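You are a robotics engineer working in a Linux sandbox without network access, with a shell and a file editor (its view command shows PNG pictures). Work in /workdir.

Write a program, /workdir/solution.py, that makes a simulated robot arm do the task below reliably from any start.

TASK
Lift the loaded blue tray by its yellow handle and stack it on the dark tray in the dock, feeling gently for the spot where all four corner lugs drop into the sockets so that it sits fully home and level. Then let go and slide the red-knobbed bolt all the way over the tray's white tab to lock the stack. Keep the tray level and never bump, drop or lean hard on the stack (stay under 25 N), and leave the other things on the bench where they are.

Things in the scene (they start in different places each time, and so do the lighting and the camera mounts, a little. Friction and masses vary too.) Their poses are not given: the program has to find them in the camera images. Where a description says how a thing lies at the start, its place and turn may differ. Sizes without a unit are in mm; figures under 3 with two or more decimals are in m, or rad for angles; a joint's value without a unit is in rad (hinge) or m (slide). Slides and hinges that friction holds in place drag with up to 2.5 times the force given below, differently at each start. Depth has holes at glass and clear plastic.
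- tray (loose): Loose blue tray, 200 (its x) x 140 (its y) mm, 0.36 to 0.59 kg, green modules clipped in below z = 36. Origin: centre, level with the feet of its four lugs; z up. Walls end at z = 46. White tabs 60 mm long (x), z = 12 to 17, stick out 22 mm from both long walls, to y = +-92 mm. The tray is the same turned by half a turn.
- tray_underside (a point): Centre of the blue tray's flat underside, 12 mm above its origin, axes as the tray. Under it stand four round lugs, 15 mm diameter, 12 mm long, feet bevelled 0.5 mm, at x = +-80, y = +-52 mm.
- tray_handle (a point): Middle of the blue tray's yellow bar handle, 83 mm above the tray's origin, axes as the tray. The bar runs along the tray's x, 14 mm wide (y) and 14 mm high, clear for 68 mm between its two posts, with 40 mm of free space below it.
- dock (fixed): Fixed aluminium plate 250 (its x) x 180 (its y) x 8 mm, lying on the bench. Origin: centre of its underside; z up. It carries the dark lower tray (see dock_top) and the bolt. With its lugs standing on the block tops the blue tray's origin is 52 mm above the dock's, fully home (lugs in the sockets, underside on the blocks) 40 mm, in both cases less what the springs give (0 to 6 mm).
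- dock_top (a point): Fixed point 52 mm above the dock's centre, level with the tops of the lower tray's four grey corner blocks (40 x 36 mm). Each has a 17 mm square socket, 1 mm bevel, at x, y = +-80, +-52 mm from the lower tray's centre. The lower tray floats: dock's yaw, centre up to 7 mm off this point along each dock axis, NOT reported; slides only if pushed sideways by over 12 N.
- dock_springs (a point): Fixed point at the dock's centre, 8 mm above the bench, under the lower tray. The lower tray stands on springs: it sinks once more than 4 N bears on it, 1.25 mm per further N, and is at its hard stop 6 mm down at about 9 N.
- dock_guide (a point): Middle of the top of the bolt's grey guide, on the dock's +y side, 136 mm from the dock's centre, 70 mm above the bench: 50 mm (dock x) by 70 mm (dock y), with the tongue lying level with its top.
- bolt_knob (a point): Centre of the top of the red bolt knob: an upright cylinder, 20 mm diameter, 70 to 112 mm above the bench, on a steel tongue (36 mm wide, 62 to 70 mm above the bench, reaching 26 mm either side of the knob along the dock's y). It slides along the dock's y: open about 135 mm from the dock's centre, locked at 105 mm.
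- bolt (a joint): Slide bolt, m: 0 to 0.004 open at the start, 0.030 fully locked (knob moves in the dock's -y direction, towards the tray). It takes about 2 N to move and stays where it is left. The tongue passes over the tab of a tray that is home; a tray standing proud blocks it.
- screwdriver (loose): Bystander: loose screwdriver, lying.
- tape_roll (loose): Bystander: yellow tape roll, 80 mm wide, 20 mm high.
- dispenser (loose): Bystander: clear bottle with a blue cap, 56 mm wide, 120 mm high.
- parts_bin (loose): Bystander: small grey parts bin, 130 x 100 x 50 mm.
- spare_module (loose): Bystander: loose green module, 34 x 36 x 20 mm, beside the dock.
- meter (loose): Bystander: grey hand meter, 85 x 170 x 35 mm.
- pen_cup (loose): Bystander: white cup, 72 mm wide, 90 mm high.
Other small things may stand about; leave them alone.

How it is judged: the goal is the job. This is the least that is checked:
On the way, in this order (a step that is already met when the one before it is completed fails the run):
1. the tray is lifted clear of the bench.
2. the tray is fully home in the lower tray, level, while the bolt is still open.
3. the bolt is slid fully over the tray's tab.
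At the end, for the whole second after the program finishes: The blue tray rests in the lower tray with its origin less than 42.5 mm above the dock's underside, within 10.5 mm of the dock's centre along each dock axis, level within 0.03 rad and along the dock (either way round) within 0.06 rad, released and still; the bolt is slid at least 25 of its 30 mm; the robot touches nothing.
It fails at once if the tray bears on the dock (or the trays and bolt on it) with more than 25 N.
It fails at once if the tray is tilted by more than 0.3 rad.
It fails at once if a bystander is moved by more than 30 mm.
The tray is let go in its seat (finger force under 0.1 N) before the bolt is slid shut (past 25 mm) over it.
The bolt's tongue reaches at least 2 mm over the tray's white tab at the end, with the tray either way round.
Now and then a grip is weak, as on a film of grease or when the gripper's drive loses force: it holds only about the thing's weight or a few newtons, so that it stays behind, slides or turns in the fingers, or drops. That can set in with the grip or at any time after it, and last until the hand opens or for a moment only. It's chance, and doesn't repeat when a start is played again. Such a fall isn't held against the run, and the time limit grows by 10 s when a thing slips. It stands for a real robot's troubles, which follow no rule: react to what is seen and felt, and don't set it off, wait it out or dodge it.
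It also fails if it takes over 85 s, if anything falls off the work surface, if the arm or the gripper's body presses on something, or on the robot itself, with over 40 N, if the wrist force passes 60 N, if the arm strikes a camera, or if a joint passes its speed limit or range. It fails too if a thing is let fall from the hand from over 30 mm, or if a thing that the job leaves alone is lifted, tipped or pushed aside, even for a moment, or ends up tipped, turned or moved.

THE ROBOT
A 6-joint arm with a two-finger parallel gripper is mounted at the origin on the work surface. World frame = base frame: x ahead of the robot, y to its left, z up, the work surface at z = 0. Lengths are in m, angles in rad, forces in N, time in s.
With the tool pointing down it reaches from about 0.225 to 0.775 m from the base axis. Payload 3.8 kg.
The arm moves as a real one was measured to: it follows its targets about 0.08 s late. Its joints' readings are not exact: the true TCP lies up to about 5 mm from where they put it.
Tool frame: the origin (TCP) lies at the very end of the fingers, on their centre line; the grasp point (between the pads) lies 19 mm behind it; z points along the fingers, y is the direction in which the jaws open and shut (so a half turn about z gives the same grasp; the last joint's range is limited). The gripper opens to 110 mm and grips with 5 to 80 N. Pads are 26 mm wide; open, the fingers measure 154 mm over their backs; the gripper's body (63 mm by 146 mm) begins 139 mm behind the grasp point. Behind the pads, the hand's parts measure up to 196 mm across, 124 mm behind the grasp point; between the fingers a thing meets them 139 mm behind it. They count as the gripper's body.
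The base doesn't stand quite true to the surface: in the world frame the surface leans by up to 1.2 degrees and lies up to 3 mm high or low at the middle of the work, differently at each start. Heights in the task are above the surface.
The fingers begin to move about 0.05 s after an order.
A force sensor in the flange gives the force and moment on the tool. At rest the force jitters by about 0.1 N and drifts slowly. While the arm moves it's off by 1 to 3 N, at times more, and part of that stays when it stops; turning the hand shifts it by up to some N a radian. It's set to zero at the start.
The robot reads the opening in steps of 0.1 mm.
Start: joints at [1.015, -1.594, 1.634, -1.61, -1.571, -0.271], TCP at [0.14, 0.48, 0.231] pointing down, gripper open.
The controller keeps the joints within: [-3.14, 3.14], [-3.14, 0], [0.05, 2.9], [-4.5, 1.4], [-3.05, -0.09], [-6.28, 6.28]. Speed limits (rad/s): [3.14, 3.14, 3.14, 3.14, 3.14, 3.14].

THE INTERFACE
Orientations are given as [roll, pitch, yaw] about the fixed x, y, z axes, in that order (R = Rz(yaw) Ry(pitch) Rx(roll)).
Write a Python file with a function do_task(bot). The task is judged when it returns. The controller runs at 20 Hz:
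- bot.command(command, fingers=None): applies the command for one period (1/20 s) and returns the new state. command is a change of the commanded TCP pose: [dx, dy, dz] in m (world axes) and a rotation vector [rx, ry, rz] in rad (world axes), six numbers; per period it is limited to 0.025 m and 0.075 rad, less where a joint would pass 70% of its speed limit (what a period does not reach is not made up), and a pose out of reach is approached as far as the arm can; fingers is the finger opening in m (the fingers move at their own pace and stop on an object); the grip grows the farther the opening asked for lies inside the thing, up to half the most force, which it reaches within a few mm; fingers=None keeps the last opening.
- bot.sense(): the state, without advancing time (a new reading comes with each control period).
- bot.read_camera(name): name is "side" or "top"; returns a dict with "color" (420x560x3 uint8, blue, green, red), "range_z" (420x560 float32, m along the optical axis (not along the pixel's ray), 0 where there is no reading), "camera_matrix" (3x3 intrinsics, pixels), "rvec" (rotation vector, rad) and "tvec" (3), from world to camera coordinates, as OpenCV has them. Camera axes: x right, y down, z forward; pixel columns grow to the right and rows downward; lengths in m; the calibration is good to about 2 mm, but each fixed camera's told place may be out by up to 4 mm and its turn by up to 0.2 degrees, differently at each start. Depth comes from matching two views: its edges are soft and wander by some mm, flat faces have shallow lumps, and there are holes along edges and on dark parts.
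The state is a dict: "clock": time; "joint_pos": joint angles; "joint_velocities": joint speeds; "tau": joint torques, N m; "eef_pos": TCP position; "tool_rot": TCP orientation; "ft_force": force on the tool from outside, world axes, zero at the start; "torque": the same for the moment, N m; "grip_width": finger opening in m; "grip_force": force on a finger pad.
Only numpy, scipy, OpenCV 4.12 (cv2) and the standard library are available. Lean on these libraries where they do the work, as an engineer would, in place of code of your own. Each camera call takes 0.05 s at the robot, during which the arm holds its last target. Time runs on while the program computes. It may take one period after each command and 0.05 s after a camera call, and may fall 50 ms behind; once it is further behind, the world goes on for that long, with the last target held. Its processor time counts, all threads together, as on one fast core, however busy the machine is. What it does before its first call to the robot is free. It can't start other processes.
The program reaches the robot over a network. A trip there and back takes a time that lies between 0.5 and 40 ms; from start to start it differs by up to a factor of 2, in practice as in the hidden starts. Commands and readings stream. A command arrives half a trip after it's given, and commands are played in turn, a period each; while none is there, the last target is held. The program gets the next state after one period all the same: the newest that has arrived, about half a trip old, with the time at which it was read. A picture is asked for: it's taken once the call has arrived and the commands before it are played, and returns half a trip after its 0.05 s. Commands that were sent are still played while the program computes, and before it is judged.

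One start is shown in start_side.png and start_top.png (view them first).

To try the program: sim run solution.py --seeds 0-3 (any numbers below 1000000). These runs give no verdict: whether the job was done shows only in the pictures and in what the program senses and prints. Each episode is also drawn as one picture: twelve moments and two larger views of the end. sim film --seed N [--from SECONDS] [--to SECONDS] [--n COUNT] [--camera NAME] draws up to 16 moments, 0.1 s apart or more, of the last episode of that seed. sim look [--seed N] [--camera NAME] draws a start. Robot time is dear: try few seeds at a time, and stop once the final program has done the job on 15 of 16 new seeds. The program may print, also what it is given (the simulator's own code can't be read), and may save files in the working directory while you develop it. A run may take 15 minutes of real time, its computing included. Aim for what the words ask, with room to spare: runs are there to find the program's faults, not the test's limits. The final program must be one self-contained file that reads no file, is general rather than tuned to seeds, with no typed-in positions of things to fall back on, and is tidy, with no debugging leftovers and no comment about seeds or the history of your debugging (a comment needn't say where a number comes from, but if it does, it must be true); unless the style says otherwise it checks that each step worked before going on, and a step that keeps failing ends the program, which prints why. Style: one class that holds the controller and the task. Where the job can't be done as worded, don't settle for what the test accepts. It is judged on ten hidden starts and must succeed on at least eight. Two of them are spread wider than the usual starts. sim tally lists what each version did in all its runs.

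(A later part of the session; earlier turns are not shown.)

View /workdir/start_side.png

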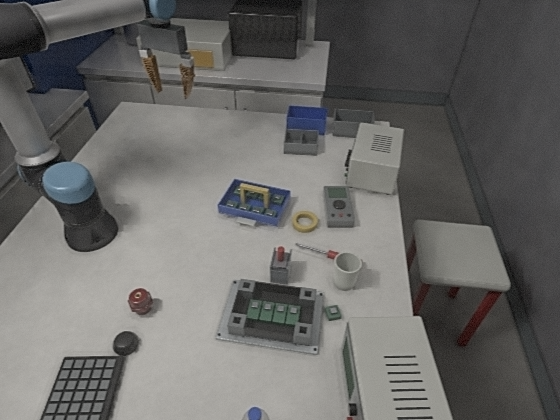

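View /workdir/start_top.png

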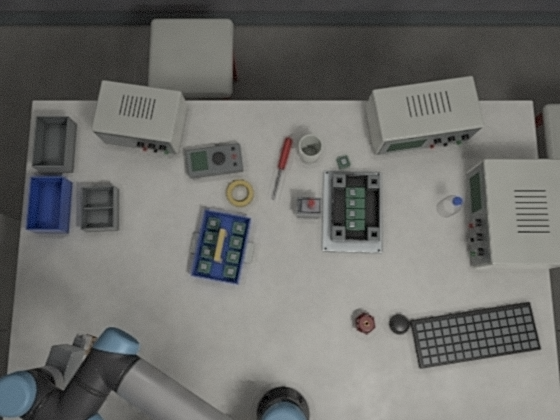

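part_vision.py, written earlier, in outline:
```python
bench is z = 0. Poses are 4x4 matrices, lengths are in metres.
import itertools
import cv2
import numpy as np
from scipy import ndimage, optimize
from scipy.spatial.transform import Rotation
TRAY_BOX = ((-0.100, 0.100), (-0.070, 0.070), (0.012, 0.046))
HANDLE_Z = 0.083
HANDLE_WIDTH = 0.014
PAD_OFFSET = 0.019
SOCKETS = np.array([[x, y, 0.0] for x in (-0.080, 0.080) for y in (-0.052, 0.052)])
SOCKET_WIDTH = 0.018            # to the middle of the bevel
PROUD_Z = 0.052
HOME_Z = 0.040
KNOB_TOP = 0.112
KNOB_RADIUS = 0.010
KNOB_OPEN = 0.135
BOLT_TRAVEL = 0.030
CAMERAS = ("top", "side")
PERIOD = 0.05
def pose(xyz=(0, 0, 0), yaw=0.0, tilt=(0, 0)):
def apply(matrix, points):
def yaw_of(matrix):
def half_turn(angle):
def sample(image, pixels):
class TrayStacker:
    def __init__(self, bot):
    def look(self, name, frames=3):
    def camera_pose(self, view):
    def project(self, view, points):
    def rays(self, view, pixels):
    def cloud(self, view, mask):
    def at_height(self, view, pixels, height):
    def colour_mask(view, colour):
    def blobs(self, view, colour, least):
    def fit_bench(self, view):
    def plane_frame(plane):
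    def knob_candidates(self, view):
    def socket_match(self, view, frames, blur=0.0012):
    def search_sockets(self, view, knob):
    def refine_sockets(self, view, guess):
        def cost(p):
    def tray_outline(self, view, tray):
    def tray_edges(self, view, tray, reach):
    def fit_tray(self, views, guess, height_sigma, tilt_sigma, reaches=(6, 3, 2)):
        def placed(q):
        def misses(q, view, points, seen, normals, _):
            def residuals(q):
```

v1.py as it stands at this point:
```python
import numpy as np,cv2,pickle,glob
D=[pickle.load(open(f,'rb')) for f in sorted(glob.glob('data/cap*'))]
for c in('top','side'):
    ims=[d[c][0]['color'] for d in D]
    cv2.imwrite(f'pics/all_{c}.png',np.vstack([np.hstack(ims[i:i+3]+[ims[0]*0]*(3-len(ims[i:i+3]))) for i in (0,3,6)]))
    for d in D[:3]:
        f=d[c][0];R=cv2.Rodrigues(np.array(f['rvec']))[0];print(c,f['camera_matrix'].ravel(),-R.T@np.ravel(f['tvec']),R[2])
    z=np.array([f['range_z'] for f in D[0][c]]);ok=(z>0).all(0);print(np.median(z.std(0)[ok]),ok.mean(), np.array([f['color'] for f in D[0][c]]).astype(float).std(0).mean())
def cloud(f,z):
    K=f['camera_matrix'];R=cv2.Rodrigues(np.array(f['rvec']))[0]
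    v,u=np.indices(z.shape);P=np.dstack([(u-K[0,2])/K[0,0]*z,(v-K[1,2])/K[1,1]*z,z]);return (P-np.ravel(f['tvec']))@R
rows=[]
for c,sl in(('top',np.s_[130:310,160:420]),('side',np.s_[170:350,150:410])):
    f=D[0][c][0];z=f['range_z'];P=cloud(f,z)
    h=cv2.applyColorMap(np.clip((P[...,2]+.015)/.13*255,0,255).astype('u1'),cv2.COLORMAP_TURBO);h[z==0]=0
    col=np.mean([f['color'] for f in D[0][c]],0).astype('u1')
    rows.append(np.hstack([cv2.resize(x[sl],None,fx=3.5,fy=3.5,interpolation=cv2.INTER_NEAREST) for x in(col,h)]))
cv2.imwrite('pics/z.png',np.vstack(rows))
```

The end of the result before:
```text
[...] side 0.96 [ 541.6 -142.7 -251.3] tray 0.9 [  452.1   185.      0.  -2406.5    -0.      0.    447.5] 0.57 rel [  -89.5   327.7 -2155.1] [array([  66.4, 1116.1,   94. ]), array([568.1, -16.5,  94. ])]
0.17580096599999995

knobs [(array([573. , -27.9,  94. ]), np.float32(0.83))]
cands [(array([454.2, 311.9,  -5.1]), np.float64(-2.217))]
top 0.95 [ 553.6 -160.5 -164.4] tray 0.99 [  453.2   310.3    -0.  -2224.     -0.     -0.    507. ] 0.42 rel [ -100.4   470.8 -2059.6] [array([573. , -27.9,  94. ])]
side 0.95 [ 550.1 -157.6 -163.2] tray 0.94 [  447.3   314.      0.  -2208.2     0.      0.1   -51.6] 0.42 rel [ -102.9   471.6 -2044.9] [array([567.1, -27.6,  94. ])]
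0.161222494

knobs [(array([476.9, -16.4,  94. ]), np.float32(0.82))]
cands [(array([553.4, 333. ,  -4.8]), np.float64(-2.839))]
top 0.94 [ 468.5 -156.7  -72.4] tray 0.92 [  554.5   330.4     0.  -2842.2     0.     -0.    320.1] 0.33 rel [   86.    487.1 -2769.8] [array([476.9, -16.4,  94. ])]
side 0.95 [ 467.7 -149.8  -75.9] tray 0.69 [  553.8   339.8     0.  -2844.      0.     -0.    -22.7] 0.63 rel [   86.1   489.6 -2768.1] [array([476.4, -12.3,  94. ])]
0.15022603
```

```bash
cd /workdir; cat > part_explore.py <<'E'

    def survey(self):
        views = [self.look(name, 4) for name in CAMERAS]
        planes = [self.fit_bench(view) for view in views]
        self.camera_bench = {n: self.plane_frame(p) for n, p in zip(CAMERAS, planes)}
        self.bench = self.plane_frame(np.mean(planes, 0))
        top = views[0]
        score, guess = max((self.search_sockets(top, k) for k in self.knob_candidates(top)), key=lambda r: r[0])
        fits = [self.refine_sockets(view, guess)[1] for view in views]
        mean = np.mean(fits, 0)
        self.seat = pose((*mean[:2], 0), mean[2])
        for name, fit in zip(CAMERAS, fits):
            self.camera_bench[name] = self.camera_bench[name] @ pose((*fit[:2], 0), fit[2]) @ np.linalg.inv(self.seat)
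        g = next(self.tray_candidates(top)); g[2,3]=0
        self.knob = self.knob_candidates(top)[0]
        return self.fit_tray(views[:1], g, 1e-4, 1e-3)[0]

    def hand(self):
        tool = pose(self.state["eef_pos"], self.state["tool_rot"][2], self.state["tool_rot"][:2])
        return np.linalg.inv(self.bench) @ tool @ np.diag([1., -1, -1, 1])

    def step(self, target=None, fingers=None):
        target = self.target if target is None else target
        old, new = self.bench @ self.target, self.bench @ target
        turn = Rotation.from_matrix(new[:3, :3] @ old[:3, :3].T).as_rotvec()
        self.state = self.bot.command(np.r_[new[:3, 3] - old[:3, 3], turn], fingers)
        self.target = target

    def wait(self, seconds, fingers=None):
        f=[]
        for _ in range(round(seconds / PERIOD)):
            self.step(fingers=fingers); f.append(self.state['ft_force'])
        return np.mean(f[-3:],0)

    def move(self, goal, speed=0.25, fingers=None):
        start = self.target
        shift = goal[:3, 3] - start[:3, 3]
        turn = Rotation.from_matrix(goal[:3, :3] @ start[:3, :3].T).as_rotvec()
        d=np.linalg.norm(shift)
        seconds = max(1.5*d / speed, 1.5*np.linalg.norm(turn) / 1.0, np.sqrt(6*d/1.0), 0.1)
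        count = int(np.ceil(seconds / PERIOD))
        for t in np.arange(1, count + 1) / count:
            share = t * t * (3 - 2 * t)
            target = pose(start[:3, 3] + share * shift)
            target[:3, :3] = Rotation.from_rotvec(share * turn).as_matrix() @ start[:3, :3]
            self.step(target, fingers)

    def run(self):
        mark=self.bot.mark
        tray = self.survey()
        self.state = self.bot.sense(); self.target = self.hand()
        mark('bench',self.bench); mark('seat',self.seat); mark('cb',self.camera_bench); mark('tray',tray)
        sy=yaw_of(self.seat)
        yaw = sy+half_turn(yaw_of(tray)-sy)
        x,y=tray[:2,3]
        mark('go');self.move(pose((x,y,0.15),yaw),fingers=0.05)
        self.move(pose((x,y,0.064),yaw),0.1)
        self.wait(0.3,0.036);f0=self.wait(0.2);mark('close')
        for w in np.arange(0.036,0.006,-0.001): self.step(fingers=w)
        self.wait(0.4,0.0);mark('lift')
        self.move(pose((x,y,0.084),yaw),0.05);self.wait(0.4);mark('carry')
        self.move(pose((x,y,0.2),yaw))
        self.move(pose((*self.seat[:2,3],0.2),sy))
        self.move(pose((*self.seat[:2,3],0.064+0.072),sy));self.wait(0.4);mark('hover')
        for k in range(2):
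            views=[self.look(n) for n in CAMERAS]
            g=self.hand()@pose((0,0,-0.064))
            t,m=self.fit_tray(views[1:],g,1e-4,1e-3)
            print('hover',m,(self.dbg[0]*1e3).round(1),(np.linalg.inv(self.seat)@t)[:3,3]*1e3,yaw_of(t)-sy)
            held=np.linalg.inv(self.hand())@t
            self.move(self.seat@pose((0,0,0.062))@np.linalg.inv(held));f0=self.wait(0.4)
        mark('down')
        while self.target[2,3]>0.064+0.034:
            self.step(pose((0,0,-0.0004))@self.target)
            if self.state['ft_force'][2]-f0[2]>5.5: break
        f=self.wait(0.5);mark('touch');print('z',self.hand()[2,3]-0.064,f-f0)
        views=[self.look(n) for n in CAMERAS]
        if self.hand()[2,3]-0.064<0.044:
            c=self.target
            for ax in (0,1):
                mark('wiggle')
                for s in np.r_[np.arange(0,.0025,.00025),np.arange(.0025,-.0025,-.00025),np.arange(-.0025,0.0001,.00025)]:
                    self.step(c@pose(np.eye(3)[ax]*s))
            self.wait(0.3)
            mark('open');self.wait(0.6,0.05)
            self.move(pose((0,0,.08))@self.target);self.wait(.3)
            views=[self.look(n) for n in CAMERAS]
E
cat > logwrap.py <<'E'


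import pickle as _pk, time as _tm
class _Log:
    def __init__(s,b): s.b=b;s.log=[];s.cams=[];s.marks=[]
    def command(s,c,fingers=None):
        st=s.b.command(c,fingers);s.log.append((np.array(c),fingers,st));return st
    def sense(s): return s.b.sense()
    def read_camera(s,n):
        r=s.b.read_camera(n);s.cams.append((len(s.log),n,r));return r
    def mark(s,n,v=None): s.marks.append((len(s.log),n,v))
def do_task(bot):
    L=_Log(bot);T=TrayStacker(L);name='/workdir/data/run_%d.pkl'%(_tm.time_ns()//1000%10**11)
    try: T.run()
    finally:
        print(name);_pk.dump(dict(log=L.log,cams=L.cams,marks=L.marks,att={k:v for k,v in vars(T).items() if k not in('bot','dbg')}),open(name,'wb'))
E
cat part_vision.py part_explore.py logwrap.py > explore.py; time sim run explore.py --seeds 0-3; ls pics
```

```text
seed 0: ran (18.07 s, 0.07 s of it while the program computed)
  peaks (forces smoothed over 0.04 s; joint_speed as a share of its limit): {'wrist_N': 7.06, 'joint_speed': 0.35}
  printed:
    hover 0.5714285714285714 [ 435.1 -135.1   71.6 -275.6    0.     0.  -389.7] [-3.71304155  1.88398962 71.57208084] 0.014904294856945999
    hover 0.6095890410958904 [ 4.384e+02 -1.380e+02  6.160e+01 -3.011e+02  1.000e-01 -0.000e+00
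     -1.514e+02] [ 0.18785482  0.08163133 61.57611942] -0.010578005173663196
    z 0.048345247173402425 [-1.00294378  1.14757309  5.7397388 ]
    /workdir/data/run_14172609903.pkl
seed 1: ran (25.18 s, 0.07 s of it while the program computed)
  peaks (forces smoothed over 0.04 s; joint_speed as a share of its limit): {'wrist_N': 6.19, 'joint_speed': 0.44}
  printed:
    hover 0.6973684210526316 [ 528.7 -151.5   71.6  267.3    0.     0.    79.5] [ 0.60997223  4.43010155 71.56125428] -0.0034292884686246694
    hover 0.7748344370860928 [ 529.2 -155.4   61.6  269.6    0.    -0.    49.8] [1.88331669e-02 5.32660499e-01 6.15599804e+01] -0.001139876413469465
    z 0.03846129603414343 [-1.20710899  0.55086945  5.8746136 ]
    /workdir/data/run_14172406705.pkl
seed 2: ran (26.52 s, 0.07 s of it while the program computed)
  peaks (forces smoothed over 0.04 s; joint_speed as a share of its limit): {'wrist_N': 11.13, 'joint_speed': 0.44}
  printed:
    hover 0.5813953488372093 [ 5.009e+02 -2.737e+02  7.150e+01 -2.429e+02  1.000e-01 -1.000e-01
     -5.257e+02] [-2.70349489  3.44773935 71.52889753] 0.0030477030623562162
    hover 0.630057803468208 [ 5.020e+02 -2.773e+02  6.150e+01 -2.488e+02  1.000e-01 -1.000e-01
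     -5.746e+02] [-0.81944655  0.28386358 61.53171634] -0.002818736085411694
    z 0.03869627568180721 [-2.1558026   1.35849428  5.9110728 ]
    /workdir/data/run_14172406706.pkl
seed 3: ran (20.56 s, 0.1 s of it while the program computed)
  peaks (forces smoothed over 0.04 s; joint_speed as a share of its limit): {'wrist_N': 6.67, 'joint_speed': 0.4}
  printed:
    hover 0.7090909090909091 [ 467.5 -235.4   71.5   50.6    0.    -0.  -260.8] [6.13028959e-02 2.16154920e+00 7.15492648e+01] 0.0026492862789232116
    hover 0.7515151515151515 [ 467.3 -237.4   61.6   48.2    0.    -0.  -216.3] [-0.25954449  0.16019926 61.55195022] 0.00023888158946340499
    z 0.04752688017921615 [-2.56102943 -0.15171407  5.72528946]
    /workdir/data/run_14172408947.pkl
seed 0 drawn, picture: /workdir/pics/film_12_0.png
seed 1 drawn, picture: /workdir/pics/film_12_1.png
seed 2 drawn, picture: /workdir/pics/film_12_2.png
seed 3 drawn, picture: /workdir/pics/film_12_3.png
4 run
all_side.png
all_top.png
film_12_0.png
film_12_1.png
film_12_2.png
film_12_3.png
res.png
z.png

real	0m48.845s
user	0m0.024s
sys	0m0.012s
```

```bash
cd /workdir; cat > plot.py <<'E'
import pickle,sys,numpy as np,cv2
def plot(f,t0=0,t1=1e9,W=1700):
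    d=pickle.load(open(f,'rb'));S=[l[2] for l in d['log']]
    t=np.array([s['clock'] for s in S]);g=lambda k:np.array([s[k] for s in S])
    m=(t>=t0)&(t<=t1);cmd=np.cumsum([l[0][:3] for l in d['log']],0)+g('eef_pos')[0]
    P=[('F',g('ft_force')),('M',g('torque')),('z',g('eef_pos')[:,2:]*1e3),('xy',(g('eef_pos')[:,:2]-g('eef_pos')[m][-1,:2])*1e3),('grip',np.c_[g('grip_force'),g('grip_width')*1e3])]
    ims=[];a,b=t[m][0],t[m][-1];X=lambda u:50+(u-a)/(b-a)*(W-60)
    for n,y in P:
        H=230 if n=='F' else 150
        im=np.full((H,W,3),255,'u1');y=y[m];lo,hi=y.min(),y.max()+1e-6;Y=lambda v:H-8-(v-lo)/(hi-lo)*(H-16)
        for v in np.linspace(lo,hi,5): cv2.line(im,(50,int(Y(v))),(W,int(Y(v))),(225,)*3);cv2.putText(im,'%.2f'%v,(0,int(Y(v))+4),0,.38,(0,0,0))
        for s in range(int(a)+1,int(b)+1): cv2.line(im,(int(X(s)),0),(int(X(s)),H),(235,)*3);cv2.putText(im,str(s),(int(X(s)),H-2),0,.35,(0,0,0))
        for k in range(y.shape[1]): cv2.polylines(im,[np.c_[X(t[m]),Y(y[:,k])].astype('i4')],0,[(0,0,255),(0,160,0),(255,0,0)][k],1,cv2.LINE_AA)
        cv2.putText(im,n,(55,14),0,.5,(0,0,0))
        if n=='F':
            for i,nm,v in d['marks']:
                if v is None and i<len(t): cv2.putText(im,'|'+nm,(int(X(t[i])),28),0,.4,(0,0,0))
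        ims.append(im)
    return np.vstack(ims)
if __name__=='__main__':
    cv2.imwrite('pics/plot.png',np.vstack([plot(*[x if i==0 else float(x) for i,x in enumerate(a.split(':'))]) for a in sys.argv[1:]]))
E
python3 plot.py data/run_14172609903.pkl:4 data/run_14172406706.pkl:4
cat > v3.py <<'E'
import pickle,glob
from part_vision import *
rows=[]
for f in ['14172609903','14172406705','14172406706','14172408947']:
    d=pickle.load(open(f'data/run_{f}.pkl','rb'));T=TrayStacker(None);vars(T).update(d['att']);r=[]
    for k in (14,17,23):
        c=d['cams'][k:k+3]
        class B:
            it=iter(c)
            def read_camera(s,n): return next(s.it)[2]
        T.bot=B();v=T.look(c[0][1]);u,w=T.project(v,T.seat[:3,3]+[0,0,.1]).astype(int)
        col=np.mean([x[2]['color'] for x in c],0).astype('u1')
        r.append(cv2.resize(col[w-45:w+45,u-60:u+60],None,fx=4.5,fy=4.5,interpolation=cv2.INTER_CUBIC))
    rows.append(np.hstack(r))
cv2.imwrite('pics/z.png',np.vstack(rows))
E
python3 v3.py
```

View /workdir/pics/plot.png

View /workdir/pics/z.png

View /workdir/pics/film_12_2.png

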